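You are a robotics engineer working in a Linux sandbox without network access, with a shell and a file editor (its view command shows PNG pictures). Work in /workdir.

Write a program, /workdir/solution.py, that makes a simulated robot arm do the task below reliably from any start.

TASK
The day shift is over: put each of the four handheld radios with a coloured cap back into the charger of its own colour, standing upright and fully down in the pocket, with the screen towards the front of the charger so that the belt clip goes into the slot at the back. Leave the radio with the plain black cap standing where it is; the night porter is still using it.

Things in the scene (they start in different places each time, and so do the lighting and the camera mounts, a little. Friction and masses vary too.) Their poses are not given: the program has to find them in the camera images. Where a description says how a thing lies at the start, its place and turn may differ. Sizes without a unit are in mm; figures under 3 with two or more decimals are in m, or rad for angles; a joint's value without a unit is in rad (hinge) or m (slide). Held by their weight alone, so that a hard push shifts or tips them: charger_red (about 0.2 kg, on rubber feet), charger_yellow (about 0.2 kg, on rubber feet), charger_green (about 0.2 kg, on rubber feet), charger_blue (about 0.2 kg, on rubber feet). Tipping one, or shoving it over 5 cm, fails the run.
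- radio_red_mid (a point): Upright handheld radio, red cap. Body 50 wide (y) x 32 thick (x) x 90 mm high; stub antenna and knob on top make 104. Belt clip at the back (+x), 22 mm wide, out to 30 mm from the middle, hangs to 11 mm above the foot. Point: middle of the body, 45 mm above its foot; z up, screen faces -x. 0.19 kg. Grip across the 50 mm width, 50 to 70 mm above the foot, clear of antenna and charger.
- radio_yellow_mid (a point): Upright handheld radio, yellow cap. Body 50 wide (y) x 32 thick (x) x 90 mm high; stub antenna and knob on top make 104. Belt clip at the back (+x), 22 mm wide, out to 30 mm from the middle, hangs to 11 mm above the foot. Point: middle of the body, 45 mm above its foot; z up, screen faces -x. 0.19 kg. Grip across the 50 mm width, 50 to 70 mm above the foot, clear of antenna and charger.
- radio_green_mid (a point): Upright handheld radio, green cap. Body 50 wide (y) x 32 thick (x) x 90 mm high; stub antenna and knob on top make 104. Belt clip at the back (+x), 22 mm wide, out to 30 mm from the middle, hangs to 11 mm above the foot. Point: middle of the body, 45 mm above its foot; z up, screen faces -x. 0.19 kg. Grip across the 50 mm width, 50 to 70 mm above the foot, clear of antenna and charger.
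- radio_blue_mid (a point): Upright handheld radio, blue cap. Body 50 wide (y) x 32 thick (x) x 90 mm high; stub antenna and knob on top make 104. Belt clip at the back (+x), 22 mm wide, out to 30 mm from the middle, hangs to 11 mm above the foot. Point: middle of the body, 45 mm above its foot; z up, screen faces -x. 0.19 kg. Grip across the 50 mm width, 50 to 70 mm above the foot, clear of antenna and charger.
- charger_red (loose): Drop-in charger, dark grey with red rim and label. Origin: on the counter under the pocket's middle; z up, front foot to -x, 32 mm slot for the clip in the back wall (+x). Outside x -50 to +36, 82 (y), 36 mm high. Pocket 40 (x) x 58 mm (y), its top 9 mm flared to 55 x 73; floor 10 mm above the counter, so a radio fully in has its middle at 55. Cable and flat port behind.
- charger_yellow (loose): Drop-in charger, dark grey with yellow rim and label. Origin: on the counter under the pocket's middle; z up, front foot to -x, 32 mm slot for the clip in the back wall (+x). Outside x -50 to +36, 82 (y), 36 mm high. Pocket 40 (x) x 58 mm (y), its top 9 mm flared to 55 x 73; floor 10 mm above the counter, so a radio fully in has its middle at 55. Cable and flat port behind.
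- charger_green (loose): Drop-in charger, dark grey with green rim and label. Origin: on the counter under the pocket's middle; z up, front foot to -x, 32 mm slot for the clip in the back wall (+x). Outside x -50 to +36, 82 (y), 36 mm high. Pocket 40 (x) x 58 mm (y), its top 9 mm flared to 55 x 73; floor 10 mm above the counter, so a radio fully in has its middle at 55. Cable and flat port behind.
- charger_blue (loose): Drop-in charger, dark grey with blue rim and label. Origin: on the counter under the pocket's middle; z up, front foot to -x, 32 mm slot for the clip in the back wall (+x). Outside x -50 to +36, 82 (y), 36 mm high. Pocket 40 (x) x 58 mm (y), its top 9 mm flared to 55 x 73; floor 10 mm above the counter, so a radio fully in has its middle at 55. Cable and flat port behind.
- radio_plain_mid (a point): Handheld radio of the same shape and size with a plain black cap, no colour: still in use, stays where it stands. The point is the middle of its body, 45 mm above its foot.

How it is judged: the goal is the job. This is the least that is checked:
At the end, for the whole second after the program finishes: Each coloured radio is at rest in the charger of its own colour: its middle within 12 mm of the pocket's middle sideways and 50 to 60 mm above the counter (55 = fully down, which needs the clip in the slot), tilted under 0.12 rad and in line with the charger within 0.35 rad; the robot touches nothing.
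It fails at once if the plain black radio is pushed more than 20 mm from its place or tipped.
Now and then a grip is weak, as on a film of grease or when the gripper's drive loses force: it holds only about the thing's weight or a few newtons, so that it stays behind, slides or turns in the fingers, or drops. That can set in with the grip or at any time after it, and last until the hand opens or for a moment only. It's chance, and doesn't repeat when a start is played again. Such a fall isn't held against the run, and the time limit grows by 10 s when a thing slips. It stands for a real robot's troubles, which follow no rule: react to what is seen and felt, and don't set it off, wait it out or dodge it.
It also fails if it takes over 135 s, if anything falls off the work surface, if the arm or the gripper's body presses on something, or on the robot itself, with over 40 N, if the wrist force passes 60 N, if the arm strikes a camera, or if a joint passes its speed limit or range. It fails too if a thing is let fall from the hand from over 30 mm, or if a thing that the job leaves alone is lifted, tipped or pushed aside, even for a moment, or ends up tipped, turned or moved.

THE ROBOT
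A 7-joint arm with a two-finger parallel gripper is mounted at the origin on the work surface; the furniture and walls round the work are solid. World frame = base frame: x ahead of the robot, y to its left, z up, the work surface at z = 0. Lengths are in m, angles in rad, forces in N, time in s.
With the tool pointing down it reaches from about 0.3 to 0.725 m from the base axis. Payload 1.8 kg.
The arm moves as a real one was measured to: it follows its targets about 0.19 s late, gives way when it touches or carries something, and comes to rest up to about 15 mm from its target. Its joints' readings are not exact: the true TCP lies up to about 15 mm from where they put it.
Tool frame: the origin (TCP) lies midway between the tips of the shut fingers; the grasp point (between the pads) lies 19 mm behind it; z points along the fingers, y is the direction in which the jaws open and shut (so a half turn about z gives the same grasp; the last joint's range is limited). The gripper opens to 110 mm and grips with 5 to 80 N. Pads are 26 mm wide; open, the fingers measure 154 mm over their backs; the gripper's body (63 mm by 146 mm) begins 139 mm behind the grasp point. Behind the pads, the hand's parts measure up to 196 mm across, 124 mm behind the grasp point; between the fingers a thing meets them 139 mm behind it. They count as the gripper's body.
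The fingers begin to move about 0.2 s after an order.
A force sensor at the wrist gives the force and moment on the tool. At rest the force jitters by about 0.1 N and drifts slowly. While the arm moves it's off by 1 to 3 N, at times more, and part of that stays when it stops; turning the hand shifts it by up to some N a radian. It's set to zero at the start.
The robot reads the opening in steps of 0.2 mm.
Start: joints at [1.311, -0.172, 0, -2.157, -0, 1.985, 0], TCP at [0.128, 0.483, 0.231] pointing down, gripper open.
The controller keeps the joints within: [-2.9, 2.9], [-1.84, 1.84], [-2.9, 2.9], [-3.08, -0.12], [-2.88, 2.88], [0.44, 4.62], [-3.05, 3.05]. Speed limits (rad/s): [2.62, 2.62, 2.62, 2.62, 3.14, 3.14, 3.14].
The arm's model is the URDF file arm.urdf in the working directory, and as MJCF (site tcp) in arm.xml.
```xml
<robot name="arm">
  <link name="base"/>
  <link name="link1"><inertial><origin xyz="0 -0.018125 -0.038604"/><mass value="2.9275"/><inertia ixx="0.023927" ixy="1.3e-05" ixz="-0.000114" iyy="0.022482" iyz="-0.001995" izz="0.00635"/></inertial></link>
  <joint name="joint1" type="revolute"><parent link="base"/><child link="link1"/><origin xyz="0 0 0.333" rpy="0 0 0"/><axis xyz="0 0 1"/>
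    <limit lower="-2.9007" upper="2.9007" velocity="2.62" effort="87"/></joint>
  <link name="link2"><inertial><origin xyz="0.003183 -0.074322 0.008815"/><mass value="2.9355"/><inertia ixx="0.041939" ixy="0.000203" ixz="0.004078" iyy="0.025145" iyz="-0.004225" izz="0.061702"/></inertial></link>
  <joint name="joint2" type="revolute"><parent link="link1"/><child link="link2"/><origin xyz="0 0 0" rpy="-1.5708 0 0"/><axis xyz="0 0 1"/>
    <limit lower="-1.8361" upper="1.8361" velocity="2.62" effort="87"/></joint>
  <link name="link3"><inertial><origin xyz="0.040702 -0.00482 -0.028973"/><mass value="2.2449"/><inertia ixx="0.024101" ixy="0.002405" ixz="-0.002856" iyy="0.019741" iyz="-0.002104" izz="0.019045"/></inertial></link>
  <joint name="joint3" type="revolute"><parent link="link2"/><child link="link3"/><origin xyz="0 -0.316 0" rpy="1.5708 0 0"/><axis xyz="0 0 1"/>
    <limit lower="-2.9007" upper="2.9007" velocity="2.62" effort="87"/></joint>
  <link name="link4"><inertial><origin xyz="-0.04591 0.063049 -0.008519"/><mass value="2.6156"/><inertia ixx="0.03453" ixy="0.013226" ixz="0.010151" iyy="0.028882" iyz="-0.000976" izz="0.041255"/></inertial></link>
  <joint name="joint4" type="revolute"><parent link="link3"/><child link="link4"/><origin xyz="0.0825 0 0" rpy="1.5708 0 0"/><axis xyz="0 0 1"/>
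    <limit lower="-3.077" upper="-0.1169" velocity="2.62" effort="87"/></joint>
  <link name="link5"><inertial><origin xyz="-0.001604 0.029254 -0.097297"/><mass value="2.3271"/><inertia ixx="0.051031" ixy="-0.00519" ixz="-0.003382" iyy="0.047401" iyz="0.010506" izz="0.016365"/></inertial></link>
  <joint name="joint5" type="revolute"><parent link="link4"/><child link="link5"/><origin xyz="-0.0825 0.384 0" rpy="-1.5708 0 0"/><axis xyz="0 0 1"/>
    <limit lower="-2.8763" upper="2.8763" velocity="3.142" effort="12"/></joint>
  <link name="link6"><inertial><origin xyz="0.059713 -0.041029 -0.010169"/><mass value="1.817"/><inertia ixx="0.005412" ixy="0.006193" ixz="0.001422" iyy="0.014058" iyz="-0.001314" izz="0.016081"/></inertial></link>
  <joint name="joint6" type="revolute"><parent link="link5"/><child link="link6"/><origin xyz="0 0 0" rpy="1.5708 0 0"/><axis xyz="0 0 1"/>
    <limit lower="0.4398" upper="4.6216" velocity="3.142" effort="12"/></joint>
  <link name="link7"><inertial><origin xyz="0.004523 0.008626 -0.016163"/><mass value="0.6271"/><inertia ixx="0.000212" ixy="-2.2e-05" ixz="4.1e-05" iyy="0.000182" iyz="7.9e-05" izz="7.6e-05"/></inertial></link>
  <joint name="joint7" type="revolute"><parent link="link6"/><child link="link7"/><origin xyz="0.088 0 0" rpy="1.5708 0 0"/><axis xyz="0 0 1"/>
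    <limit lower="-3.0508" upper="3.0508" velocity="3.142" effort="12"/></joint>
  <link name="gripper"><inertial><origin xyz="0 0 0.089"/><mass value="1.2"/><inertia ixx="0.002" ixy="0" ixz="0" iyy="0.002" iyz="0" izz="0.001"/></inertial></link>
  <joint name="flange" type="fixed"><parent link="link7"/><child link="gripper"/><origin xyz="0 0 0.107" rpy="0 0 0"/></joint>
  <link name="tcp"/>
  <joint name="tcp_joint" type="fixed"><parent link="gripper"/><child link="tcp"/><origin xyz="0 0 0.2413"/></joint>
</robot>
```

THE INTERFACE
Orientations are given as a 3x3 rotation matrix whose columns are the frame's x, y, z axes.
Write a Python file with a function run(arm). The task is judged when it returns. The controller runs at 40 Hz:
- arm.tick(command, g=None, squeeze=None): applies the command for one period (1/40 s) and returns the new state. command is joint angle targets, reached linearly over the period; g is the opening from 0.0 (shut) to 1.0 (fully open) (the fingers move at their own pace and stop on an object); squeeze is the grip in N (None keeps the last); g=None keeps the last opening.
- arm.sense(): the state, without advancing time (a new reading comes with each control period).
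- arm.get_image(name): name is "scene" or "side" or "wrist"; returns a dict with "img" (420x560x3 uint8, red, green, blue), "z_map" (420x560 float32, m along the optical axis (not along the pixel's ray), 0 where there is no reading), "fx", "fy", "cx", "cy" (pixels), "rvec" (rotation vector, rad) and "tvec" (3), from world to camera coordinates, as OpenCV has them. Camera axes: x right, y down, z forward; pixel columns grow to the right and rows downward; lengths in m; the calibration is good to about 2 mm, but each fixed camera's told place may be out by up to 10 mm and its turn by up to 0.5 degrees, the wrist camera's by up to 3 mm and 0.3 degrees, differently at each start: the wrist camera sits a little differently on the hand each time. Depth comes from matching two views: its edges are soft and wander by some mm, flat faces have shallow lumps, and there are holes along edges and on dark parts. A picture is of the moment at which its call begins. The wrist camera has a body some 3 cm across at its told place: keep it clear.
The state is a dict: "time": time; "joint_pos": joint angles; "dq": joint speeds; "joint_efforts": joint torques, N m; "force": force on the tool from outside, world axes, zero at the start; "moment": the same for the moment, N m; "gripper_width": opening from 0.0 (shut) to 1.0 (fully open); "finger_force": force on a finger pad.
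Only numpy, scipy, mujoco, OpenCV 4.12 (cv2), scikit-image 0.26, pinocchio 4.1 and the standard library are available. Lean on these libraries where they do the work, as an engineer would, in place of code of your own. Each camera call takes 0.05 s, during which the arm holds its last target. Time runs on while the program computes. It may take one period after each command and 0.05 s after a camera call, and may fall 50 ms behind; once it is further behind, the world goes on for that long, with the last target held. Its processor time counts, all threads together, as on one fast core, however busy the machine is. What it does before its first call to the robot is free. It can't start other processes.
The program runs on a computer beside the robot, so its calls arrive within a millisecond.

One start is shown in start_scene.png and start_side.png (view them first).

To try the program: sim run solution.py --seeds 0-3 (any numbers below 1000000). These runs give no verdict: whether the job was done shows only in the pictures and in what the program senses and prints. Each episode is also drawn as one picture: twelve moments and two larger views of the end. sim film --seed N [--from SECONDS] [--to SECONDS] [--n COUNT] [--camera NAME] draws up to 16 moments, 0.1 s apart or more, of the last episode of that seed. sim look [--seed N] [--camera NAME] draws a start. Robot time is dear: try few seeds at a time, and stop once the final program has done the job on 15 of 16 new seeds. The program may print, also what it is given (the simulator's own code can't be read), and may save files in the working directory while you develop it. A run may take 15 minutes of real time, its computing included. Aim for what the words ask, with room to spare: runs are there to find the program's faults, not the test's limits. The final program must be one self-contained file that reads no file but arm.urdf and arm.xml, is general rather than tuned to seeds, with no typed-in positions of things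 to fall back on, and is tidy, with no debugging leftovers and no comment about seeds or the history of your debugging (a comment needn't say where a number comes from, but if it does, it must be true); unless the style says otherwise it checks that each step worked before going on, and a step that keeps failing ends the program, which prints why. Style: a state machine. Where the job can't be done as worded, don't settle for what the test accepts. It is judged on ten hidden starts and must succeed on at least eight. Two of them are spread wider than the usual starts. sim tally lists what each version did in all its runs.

View /workdir/start_scene.png

View /workdir/start_side.png

```bash
cd /workdir; ls -la; cat arm.xml; sim --help; nproc
```

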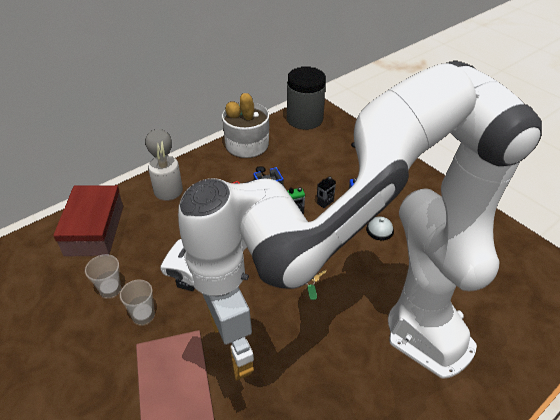

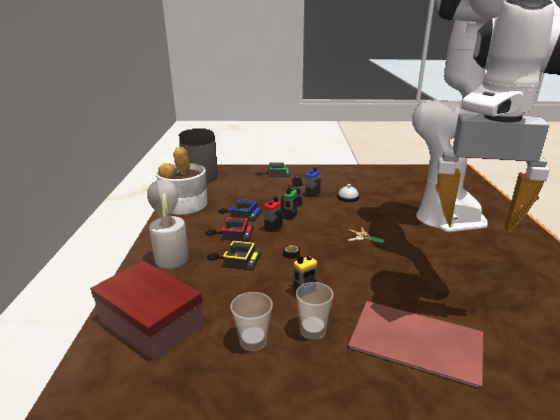

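```text
total 612
drwxr-xr-x  3 agent agent   4096 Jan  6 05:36 .
drwxr-xr-x 23 root  root    4096 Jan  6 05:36 ..
-rw-r--r--  1 agent agent   3548 Jan  1  1970 arm.urdf
-rw-r--r--  1 agent agent   2518 Jan  1  1970 arm.xml
drwxr-xr-x  2 agent agent   4096 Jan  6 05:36 pics
-rw-r--r--  1 agent agent 358238 Jan  1  1970 start_scene.png
-rw-r--r--  1 agent agent 243813 Jan  1  1970 start_side.png
<mujoco model="arm">
  <compiler angle="radian" eulerseq="XYZ"/>
  <worldbody>
    <body name="link1" pos="0 0 0.333" euler="0 0 0">
      <joint name="joint1" axis="0 0 1" range="-2.9007 2.9007" armature="0.17"/>
      <inertial pos="0 -0.018125 -0.038604" mass="2.9275" fullinertia="0.023927 0.022482 0.00635 1.3e-05 -0.000114 -0.001995"/>
      <body name="link2" pos="0 0 0" euler="-1.5708 0 0">
        <joint name="joint2" axis="0 0 1" range="-1.8361 1.8361" armature="0.142"/>
        <inertial pos="0.003183 -0.074322 0.008815" mass="2.9355" fullinertia="0.041939 0.025145 0.061702 0.000203 0.004078 -0.004225"/>
        <body name="link3" pos="0 -0.316 0" euler="1.5708 0 0">
          <joint name="joint3" axis="0 0 1" range="-2.9007 2.9007" armature="0.112"/>
          <inertial pos="0.040702 -0.00482 -0.028973" mass="2.2449" fullinertia="0.024101 0.019741 0.019045 0.002405 -0.002856 -0.002104"/>
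          <body name="link4" pos="0.0825 0 0" euler="1.5708 0 0">
            <joint name="joint4" axis="0 0 1" range="-3.077 -0.1169" armature="0.115"/>
            <inertial pos="-0.04591 0.063049 -0.008519" mass="2.6156" fullinertia="0.03453 0.028882 0.041255 0.013226 0.010151 -0.000976"/>
            <body name="link5" pos="-0.0825 0.384 0" euler="-1.5708 0 0">
              <joint name="joint5" axis="0 0 1" range="-2.8763 2.8763" armature="0.0456"/>
              <inertial pos="-0.001604 0.029254 -0.097297" mass="2.3271" fullinertia="0.051031 0.047401 0.016365 -0.00519 -0.003382 0.010506"/>
              <body name="link6" pos="0 0 0" euler="1.5708 0 0">
                <joint name="joint6" axis="0 0 1" range="0.4398 4.6216" armature="0.0421"/>
                <inertial pos="0.059713 -0.041029 -0.010169" mass="1.817" fullinertia="0.005412 0.014058 0.016081 0.006193 0.001422 -0.001314"/>
                <body name="link7" pos="0.088 0 0" euler="1.5708 0 0">
                  <joint name="joint7" axis="0 0 1" range="-3.0508 3.0508" armature="0.0293"/>
                  <inertial pos="0.004523 0.008626 -0.016163" mass="0.6271" fullinertia="0.000212 0.000182 7.6e-05 -2.2e-05 4.1e-05 7.9e-05"/>
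                  <body name="gripper" pos="0 0 0.107" euler="0 0 0">
                    <inertial pos="0 0 0.089" mass="1.2" diaginertia="0.002 0.002 0.001"/>
                    <site name="tcp" pos="0 0 0.2413"/>
                  </body>
                </body>
              </body>
            </body>
          </body>
        </body>
      </body>
    </body>
  </worldbody>
</mujoco>usage: sim [-h] {run,look,film,tally} ...

positional arguments:
  {run,look,film,tally}

options:
  -h, --help            show this help message and exit
4
```

```bash
cd /workdir; for c in run look film tally; do sim $c --help; done; for s in 1 2 3 4 5 6; do sim look --seed $s --camera side; done; sim look --seed 1 --camera wrist; ls pics
```

```text
usage: sim run [-h] [--seeds SEEDS] [--film] program

positional arguments:
  program

options:
  -h, --help     show this help message and exit
  --seeds SEEDS
  --film
usage: sim look [-h] [--seed SEED] [--camera CAMERA]

options:
  -h, --help       show this help message and exit
  --seed SEED
  --camera CAMERA
usage: sim film [-h] [--seed SEED] [--from START] [--to STOP] [--n N]
                [--camera CAMERA]

options:
  -h, --help       show this help message and exit
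  --seed SEED
  --from START
  --to STOP
  --n N
  --camera CAMERA
usage: sim tally [-h] [program]

positional arguments:
  program

options:
  -h, --help  show this help message and exit
picture: /workdir/pics/look_1.png
picture: /workdir/pics/look_2.png
picture: /workdir/pics/look_3.png
picture: /workdir/pics/look_4.png
picture: /workdir/pics/look_5.png
picture: /workdir/pics/look_6.png
picture: /workdir/pics/look_7.png
look_1.png
look_2.png
look_3.png
look_4.png
look_5.png
look_6.png
look_7.png
```

```bash
cd /workdir; python3 -c "
import cv2,numpy as np
im=[cv2.imread(f'pics/look_{i}.png') for i in range(1,8)]
print([i.shape for i in im])
cv2.imwrite('pics/m.png',np.vstack([np.hstack(im[0:3]),np.hstack(im[3:6])]))"
```

View /workdir/pics/m.png

View /workdir/pics/look_7.png

```text
[(420, 560, 3), (420, 560, 3), (420, 560, 3), (420, 560, 3), (420, 560, 3), (420, 560, 3), (420, 560, 3)]
```

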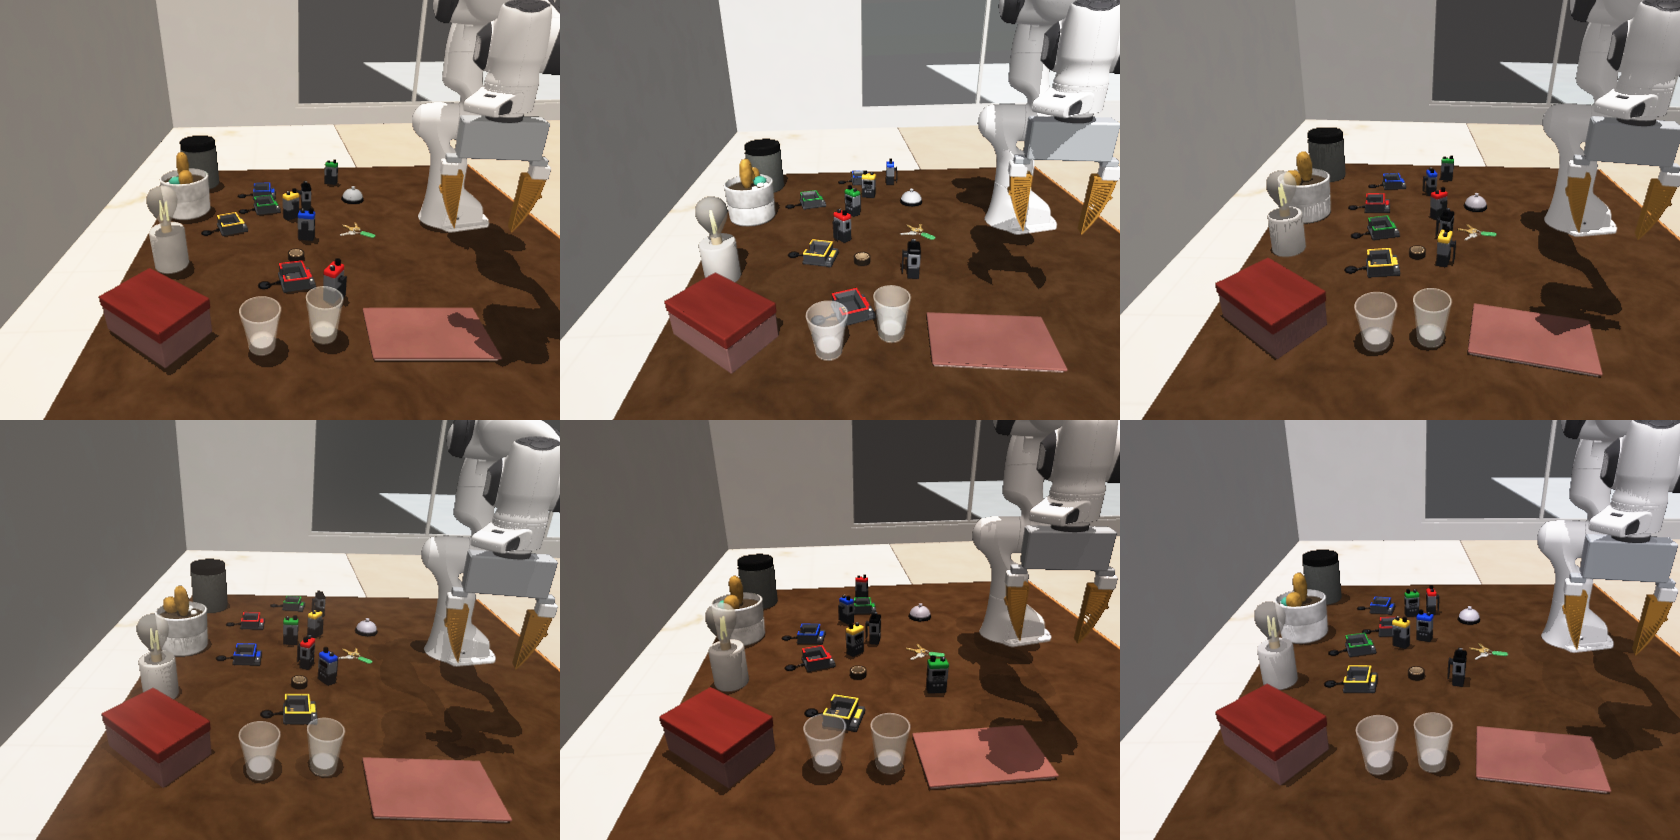

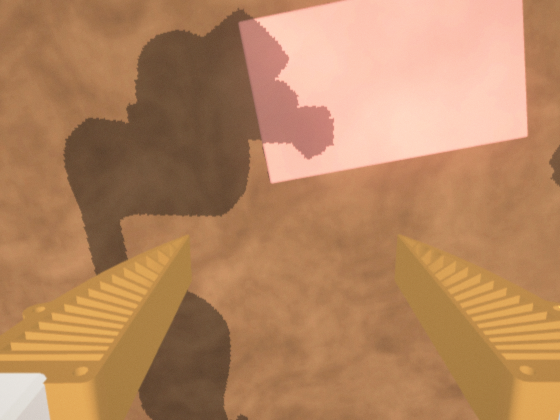

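```bash
cd /workdir; mkdir -p d; cat > kin.py <<'E'
import numpy as np, mujoco, cv2, pickle
from scipy.spatial.transform import Rotation as Rot
M=mujoco.MjModel.from_xml_path('arm.xml'); D=mujoco.MjData(M)
def fk(q):
    D.qpos[:]=q; mujoco.mj_kinematics(M,D); return D.site_xpos[0].copy(), D.site_xmat[0].reshape(3,3).copy()
def ik(p,R,q):
    q=np.array(q,float); J=np.zeros((6,7))
    for i in range(100):
        a,B=fk(q); mujoco.mj_comPos(M,D); mujoco.mj_jacSite(M,D,J[:3],J[3:],0)
        e=np.r_[p-a,Rot.from_matrix(R@B.T).as_rotvec()]
        if np.abs(e).max()<1e-6: break
        K=J.copy();K[:,2]=0
        d=K.T@np.linalg.solve(K@K.T+1e-5*np.eye(6),e); q+=d*min(1,.3/np.abs(d).max())
    return q
def down(y): return np.array([[np.cos(y),np.sin(y),0],[np.sin(y),-np.cos(y),0],[0,0,-1]])
E
cat kin.py > probe.py; cat >> probe.py <<'E'
def run(arm):
    s=arm.sense(); q=np.array(s['joint_pos']); out=[]; log=[]
    print(fk(q))
    def snap(n):
        im=arm.get_image(n); im['s']=arm.sense(); im['name']=n; im['q']=q.copy(); out.append(im); return im
    for n in ['scene','side','wrist']: im=snap(n)
    p,R=fk(im['s']['joint_pos']); Rc=cv2.Rodrigues(np.array(im['rvec']))[0]; c=-Rc.T@np.array(im['tvec']).ravel()
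    print(R.T@(c-p), R.T@Rc.T, im['fx'],im['cx'],im['cy'])
    for o in out[:2]:
        Rc=cv2.Rodrigues(np.array(o['rvec']))[0]; print(-Rc.T@np.array(o['tvec']).ravel())
    for p,y,T in [([.42,.25,.25],0,2),([.45,0,.25],0,1.5),([.42,-.25,.25],0,1.5),([.45,-.1,.14],0,1.5),([.55,-.1,.14],0,1.),([.55,.1,.14],0,1.5),([.45,.1,.14],1.5,1.5),([.45,.1,.14],-1.5,2.5)]:
        q1=ik(np.array(p),down(y),q); n=int(T*40)
        for i in range(1,n+41):
            u=min(1,i/n); c=q+(q1-q)*(10*u**3-15*u**4+6*u**5); s=arm.tick(c); log.append((c,s))
        q=q1; snap('wrist'); print(p,fk(s['joint_pos'])[0]-p,np.round(s['joint_pos']-q,4),s['force'])
    pickle.dump((out,log),open('d/probe.pkl','wb'))
E
sim run probe.py --seeds 1
```

```text
seed 1: ran (22.85 s)
  peaks (forces smoothed over 0.04 s; joint_speed as a share of its limit): {'wrist_N': 1.47, 'joint_speed': 0.64}
  printed:
    (array([0.12858542, 0.48324337, 0.23158565]), array([[ 2.57156671e-01,  9.66369702e-01,  2.15371874e-04],
           [ 9.66369139e-01, -2.57156754e-01,  1.04449246e-03],
           [ 1.06475020e-03, -6.04694718e-05, -9.99999431e-01]]))
    [ 0.08354453 -0.00745704 -0.21990485] [[-2.65319243e-04 -9.67912802e-01 -2.51286167e-01]
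     [ 9.99999864e-01 -3.69709126e-04  3.68213621e-04]
     [-4.49301467e-04 -2.51286035e-01  9.67912768e-01]] 436.79227210594553 282.6305556322616 207.13776697663798
    [-0.32366489  0.71675847  1.10929912]
    [0.54933868 1.22257307 0.63619723]
    [0.42, 0.25, 0.25] [ 0.00528584  0.00084718 -0.00556067] [ 0.0081  0.0126 -0.0129 -0.0024  0.0001  0.0203 -0.0188] [-3.08019771  0.28878921 -0.02086763]
    [0.45, 0, 0.25] [ 0.00752345  0.00103933 -0.0024393 ] [ 0.0114  0.0228 -0.0103  0.0148  0.0001  0.0097  0.0165] [-2.97785717  0.15152937  0.04295312]
    [0.42, -0.25, 0.25] [-0.00445362  0.00423316 -0.00259556] [ 0.0103 -0.0174 -0.0081 -0.0246  0.0001  0.0076  0.0171] [-3.21816363 -0.01632827 -0.05017953]
    [0.45, -0.1, 0.14] [-0.00222534 -0.00086516  0.00072656] [-0.0059  0.0057  0.0033  0.0114  0.0001 -0.0194 -0.0176] [-3.18556089 -0.03856164  0.06340877]
    [0.55, -0.1, 0.14] [-0.00154692 -0.00179101 -0.00234907] [-0.007  -0.0128  0.0033 -0.0266 -0.      0.0279 -0.0183] [-3.06395902  0.25026192  0.33538096]
    [0.55, 0.1, 0.14] [-0.0011336  -0.00071416 -0.00214935] [-0.0046 -0.0128  0.0037 -0.0259 -0.      0.0268 -0.0167] [-2.93156503  0.13063613 -0.10184676]
    [0.45, 0.1, 0.14] [ 0.00071053 -0.0017945  -0.00196648] [-0.0075  0.0222  0.0037  0.0229  0.0001 -0.0209  0.0136] [ 0.54541896  0.52977318 -0.03424283]
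    [0.45, 0.1, 0.14] [ 0.0002522  -0.00190674 -0.00260894] [-0.0075  0.0222  0.0037  0.0212  0.0001 -0.0197 -0.018 ] [-3.65380804  3.38765183  0.46246633]
seed 1 drawn, picture: /workdir/pics/film_1_1.png
1 run
```

```bash
cd /workdir; python3 -c "
import cv2,numpy as np,pickle
o,l=pickle.load(open('d/probe.pkl','rb'))
im=[x['img'][...,::-1] for x in o[3:]]+[o[0]['img'][...,::-1]]
cv2.imwrite('pics/m.png',np.vstack([np.hstack(im[0:3]),np.hstack(im[3:6]),np.hstack(im[6:9])]))
def H(x):
    R=cv2.Rodrigues(np.array(x['rvec']))[0];v,u=np.indices((420,560));z=x['z_map']
    P=(np.dstack([(u-x['cx'])/x['fx']*z,(v-x['cy'])/x['fy']*z,z])-np.ravel(x['tvec']))@R
    h=cv2.applyColorMap(np.clip((P[...,2]+.02)/.14*255,0,255).astype('u1'),cv2.COLORMAP_TURBO);h[z==0]=0;return h
im=[H(x) for x in o[3:]+o[:1]]
cv2.imwrite('pics/m2.png',np.vstack([np.hstack(im[0:3]),np.hstack(im[3:6]),np.hstack(im[6:9])]))
"
```

View /workdir/pics/m.png

View /workdir/pics/m2.png

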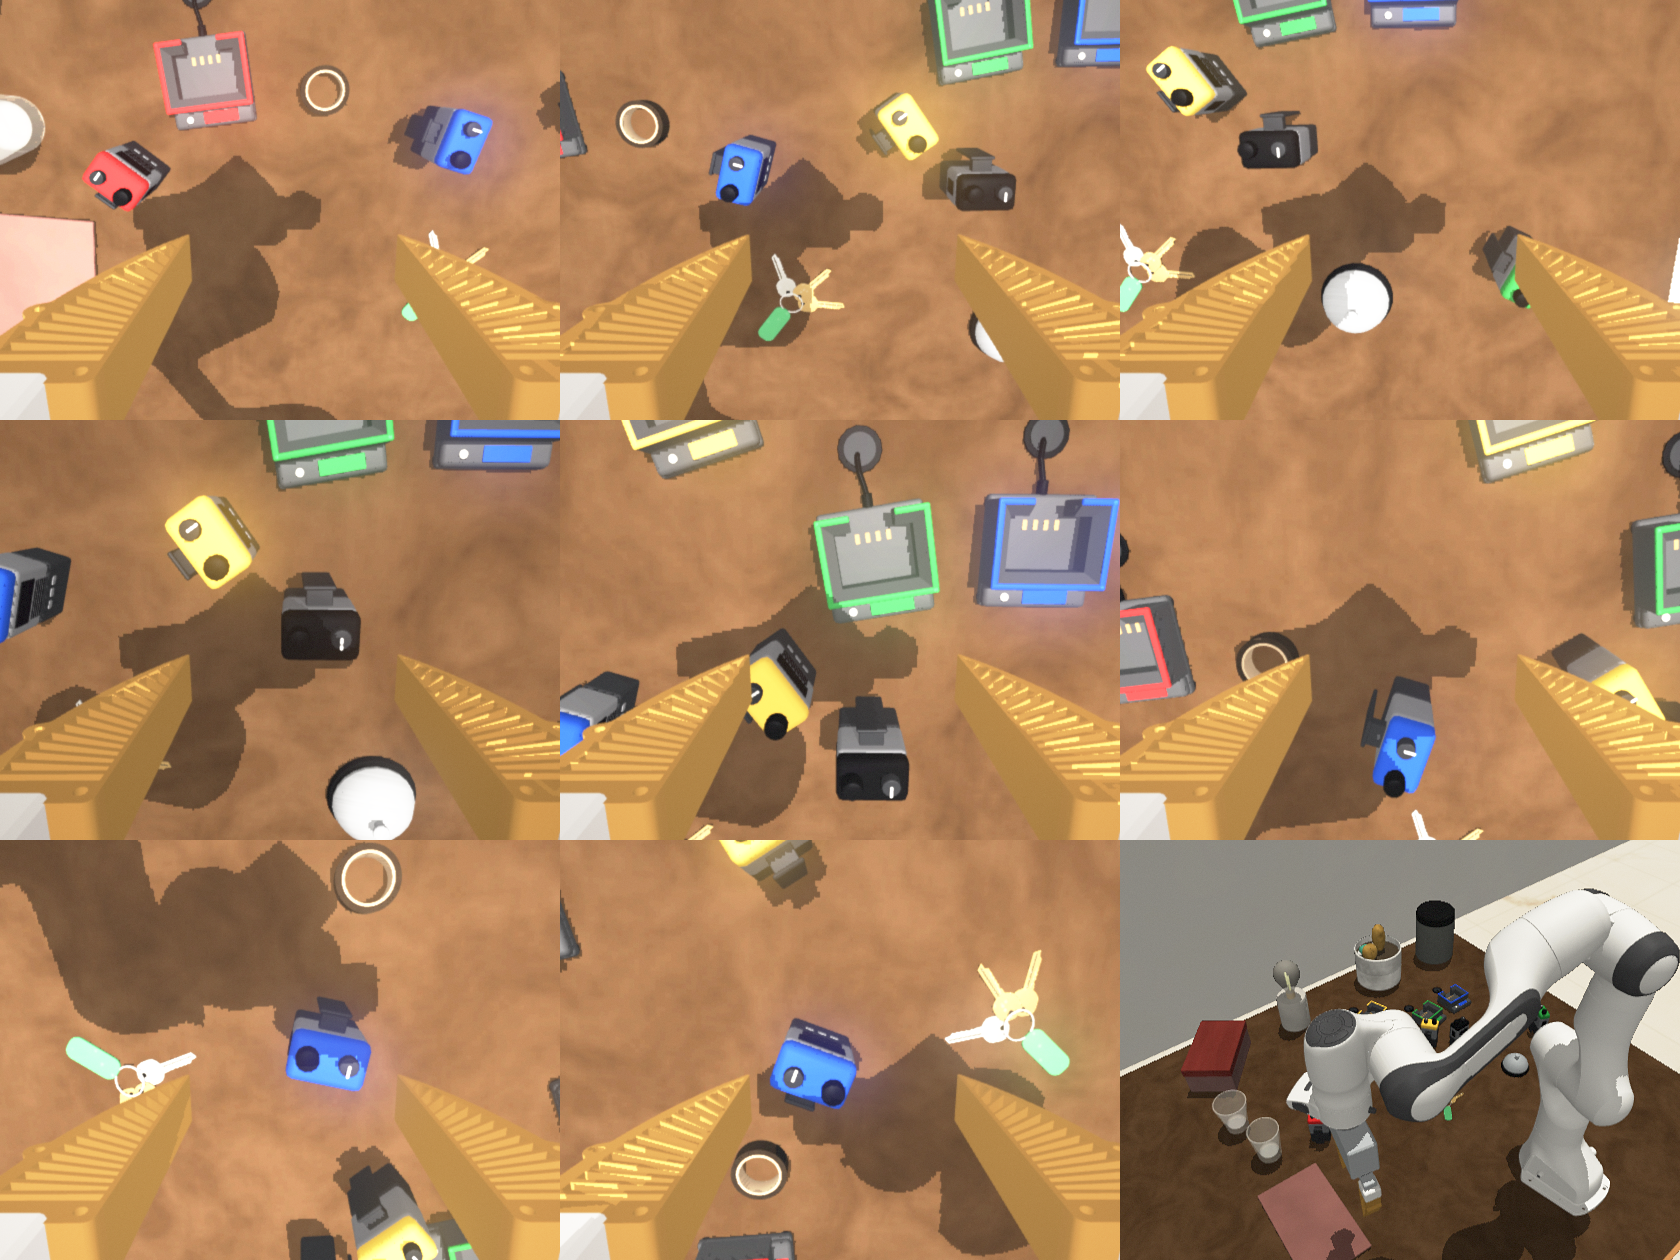

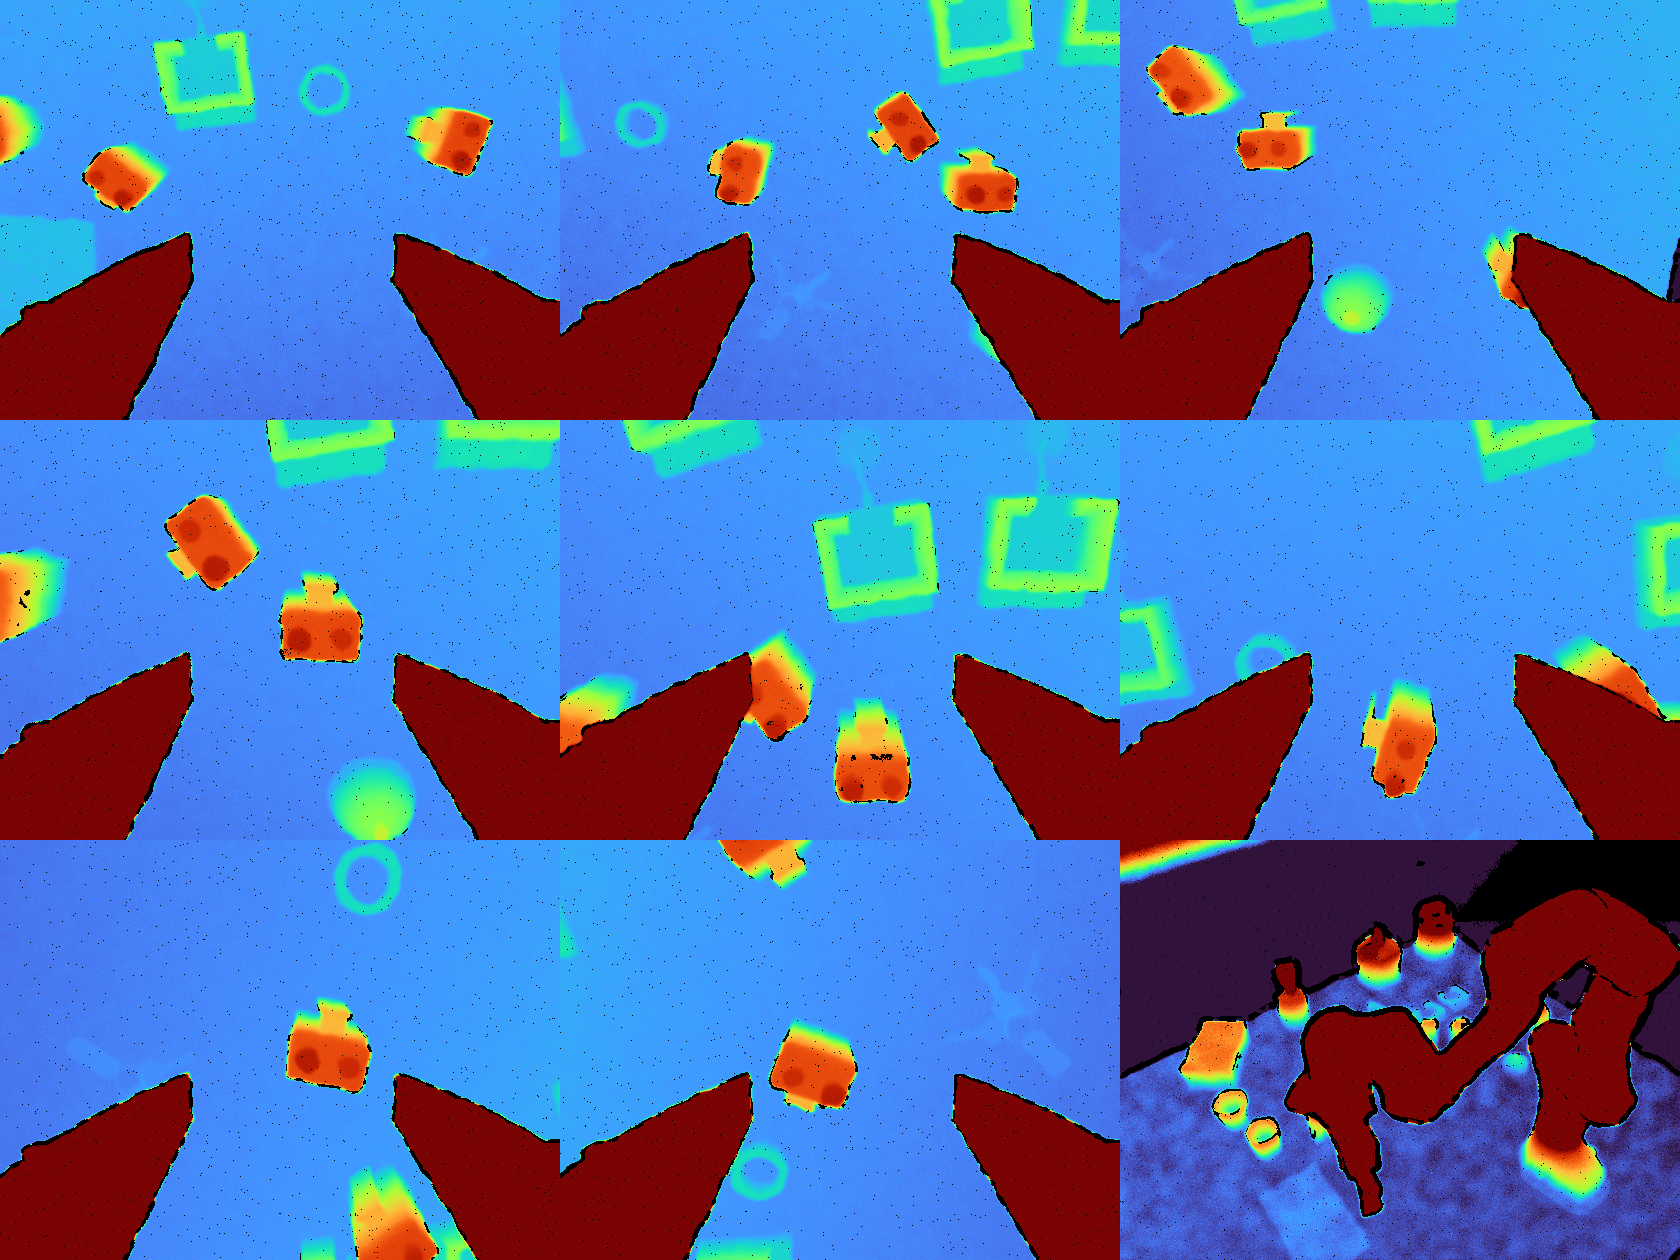

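```bash
cd /workdir; cat > an.py <<'E'
from kin import *
np.set_printoptions(precision=4,suppress=True,linewidth=160)
o,l=pickle.load(open('d/probe.pkl','rb'))
def cloud(x):
    R=cv2.Rodrigues(np.array(x['rvec']))[0];v,u=np.indices((420,560));z=x['z_map']
    return (np.dstack([(u-x['cx'])/x['fx']*z,(v-x['cy'])/x['fy']*z,z])-np.ravel(x['tvec']))@R
for x in o:
    P=cloud(x); ok=x['z_map']>0; Q=P[ok&(abs(P[...,2])<.025)&(P[...,0]>.1)&(P[...,0]<.8)]
    k=np.ones(len(Q),bool)
    for t in [.01,.005,.003,.002,.002]:
        A=np.c_[Q[:,:2]-Q[:,:2].mean(0),np.ones(len(Q))]; c=np.linalg.lstsq(A[k],Q[k,2],rcond=None)[0]; r=Q[:,2]-A@c; k=abs(r)<t
    p,R=fk(x['s']['joint_pos']); Rc=cv2.Rodrigues(np.array(x['rvec']))[0]; cc=-Rc.T@np.ravel(x['tvec'])
    print(x['name'],p,'plane',c,r[k].std().round(5),'cam',R.T@(cc-p), Rot.from_matrix(R.T@Rc.T).as_rotvec())
    if x['name']=='wrist':
        h=cv2.cvtColor(x['img'],cv2.COLOR_RGB2HSV); z=P[...,2]-((P[...,:2]-Q[:,:2].mean(0))@c[:2]+c[2])
        m=(ok&(z>.084)&(z<.11)).astype('u1'); m=cv2.morphologyEx(m,cv2.MORPH_CLOSE,np.ones((3,3)))
        n,L,st,_=cv2.connectedComponentsWithStats(m)
        for i in range(1,n):
            if st[i,4]>800:
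                k=(L==i)&ok; rr=cv2.minAreaRect(P[k][:,:2].astype('f4')*1000)
                print('    ',np.median(h[k],0),np.round(rr[0],1),np.round(rr[1],1),round(rr[2],1),np.median(z[k]))
        T=(P[ok&(x['z_map']<.26)&(P[...,2]>p[2]-.015)]-p)@R
        for sg in(1,-1):
            t=T[(T[:,1]*sg>.03)&(T[:,2]>-.03)&(T[:,2]<-.01)]; 
            if len(t):print('      finger',np.percentile(t[:,0],[5,50,95]),np.percentile(t[:,1],[5,50,95]))
import matplotlib; matplotlib.use('Agg'); import matplotlib.pyplot as plt
c=np.array([a for a,b in l]); q=np.array([b['joint_pos'] for a,b in l])
f,ax=plt.subplots(8,figsize=(16,14))
for j in range(7): ax[j].plot(q[8:,j]-c[:-8,j]); ax[j].plot(np.gradient(c[:-8,j])*1); ax[j].grid()
ax[7].plot([b['force'] for a,b in l]); plt.savefig('pics/m.png')
E
python3 an.py
```

```text
scene [0.1286 0.4832 0.2316] plane [ 0.002   0.0045 -0.0075] 0.00113 cam [ 0.1103 -0.4972 -0.8776] [ 0.2188 -1.0711 -2.5305]
side [0.1286 0.4833 0.2316] plane [-0.0029 -0.0027 -0.0004] 0.00107 cam [ 0.8231  0.2164 -0.4037] [ 0.7936 -0.9919 -1.5671]
wrist [0.1286 0.4833 0.2316] plane [0.0081 0.0547 0.0135] 0.00114 cam [ 0.0835 -0.0075 -0.2199] [-0.1997 -0.1991  1.5619]
      finger [-0.0137  0.0058  0.0112] [0.0525 0.0536 0.0678]
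      finger [-0.0117  0.008   0.0118] [-0.0728 -0.0577 -0.0564]
wrist [0.4253 0.2509 0.2444] plane [0.0228 0.0007 0.006 ] 0.00083 cam [ 0.0836 -0.0074 -0.2199] [-0.1997 -0.1991  1.5619]
     [109. 147. 255.] [471.4 107. ] [32.  47.6] 73.1 0.09019128232995206
     [  1. 141. 255.] [432.8 404.5] [48.2 33.7] 51.7 0.090059709552641
      finger [-0.0117  0.0057  0.0112] [0.0524 0.0535 0.072 ]
      finger [-0.0118  0.0078  0.0113] [-0.0736 -0.058  -0.0564]
wrist [0.4575 0.001  0.2476] plane [ 0.0191 -0.0116  0.0056] 0.00084 cam [ 0.0835 -0.0075 -0.2199] [-0.1997 -0.1991  1.5619]
     [ 30.  67. 255.] [513.6 -46.5] [49.4 30.2] 35.2 0.08999250286272144
     [107. 161. 255.] [474.  100.7] [33.  49.2] 72.0 0.08985007797171705
     [12. 71. 74.] [ 455.7 -116.3] [48.9 32.9] 88.8 0.09017530613711355
      finger [-0.0115  0.0067  0.0113] [0.0522 0.0533 0.0677]
      finger [-0.0139  0.0078  0.0117] [-0.0733 -0.0578 -0.0564]
wrist [ 0.4155 -0.2458  0.2474] plane [ 0.0097 -0.0209  0.0062] 0.00084 cam [ 0.0835 -0.0074 -0.2199] [-0.1997 -0.199   1.5619]
     [ 30.  67. 255.] [512.2 -53.7] [48.4 34.6] 32.3 0.0900953682167292
     [10. 24. 53.] [ 454.9 -123.3] [30.8 52.4] 1.2 0.09000611297661607
      finger [-0.012   0.0063  0.0112] [0.0523 0.0535 0.069 ]
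      finger [-0.0121  0.0077  0.0116] [-0.0754 -0.0579 -0.0565]
wrist [ 0.4478 -0.1009  0.1407] plane [ 0.0162 -0.015   0.0056] 0.00075 cam [ 0.0836 -0.0074 -0.2199] [-0.1997 -0.1991  1.5619]
     [ 30.  87. 255.] [512.5 -47.6] [48.2 32.2] 36.0 0.09007911727554224
     [10. 55. 46.] [ 455.7 -116.8] [49.8 31.6] 89.2 0.09004408157206795
      finger [-0.0126  0.0057  0.0112] [0.0522 0.0534 0.071 ]
      finger [-0.0175  0.0076  0.0114] [-0.0852 -0.0583 -0.0564]
wrist [ 0.5485 -0.1018  0.1377] plane [ 0.0174 -0.0154  0.0065] 0.00075 cam [ 0.0835 -0.0074 -0.2199] [-0.1997 -0.1991  1.5619]
     [ 27. 143. 254.] [514.5 -44.2] [52.3 34.2] 35.6 0.08997741229517278
     [120.  13.  42.] [ 455.5 -116. ] [35.5 49.4] 1.3 0.0901204605991397
      finger [-0.013   0.0055  0.0111] [0.0523 0.0533 0.0691]
      finger [-0.0133  0.0077  0.0114] [-0.0758 -0.0578 -0.0563]
wrist [0.5489 0.0993 0.1379] plane [ 0.0216 -0.0074  0.0066] 0.00075 cam [ 0.0835 -0.0075 -0.2199] [-0.1998 -0.1991  1.5619]
     [ 30.  69. 255.] [529.8 -36.4] [71.8 18.5] 63.2 0.08954018633935791
     [112. 165. 237.] [469.2 106. ] [31.8 57.7] 75.0 0.0899440762950174
      finger [-0.012   0.0066  0.0111] [0.0523 0.0533 0.0712]
      finger [-0.0131  0.0081  0.0116] [-0.0758 -0.058  -0.0563]
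wrist [0.4507 0.0982 0.1381] plane [ 0.0223 -0.0087  0.0052] 0.00075 cam [ 0.0836 -0.0074 -0.2199] [-0.1997 -0.1991  1.5619]
     [113. 147. 245.] [471.3 101.9] [31.8 49.7] 71.9 0.09000507845148653
     [ 30.  75. 255.] [513.  -34.6] [32.4 52.3] 82.9 0.08931441687518132
      finger [-0.012   0.0062  0.0112] [0.0522 0.0536 0.072 ]
      finger [-0.0133  0.0077  0.0115] [-0.0741 -0.0579 -0.0562]
wrist [0.4502 0.0981 0.1374] plane [ 0.0238 -0.0044  0.0057] 0.00075 cam [ 0.0836 -0.0075 -0.2199] [-0.1997 -0.1991  1.5619]
     [ 30.  93. 255.] [518.  -24.5] [32.9 12.1] 6.0 0.08895382824971493
     [107. 158. 255.] [475.3 104. ] [32.1 49.1] 75.1 0.08991051203518267
      finger [-0.0141  0.0056  0.0111] [0.0525 0.0534 0.0695]
      finger [-0.0153  0.0077  0.0115] [-0.0779 -0.0584 -0.0564]
Traceback (most recent call last):
  File "/workdir/an.py", line 26, in <module>
    import matplotlib; matplotlib.use('Agg'); import matplotlib.pyplot as plt
    ^^^^^^^^^^^^^^^^^
ModuleNotFoundError: No module named 'matplotlib'
```

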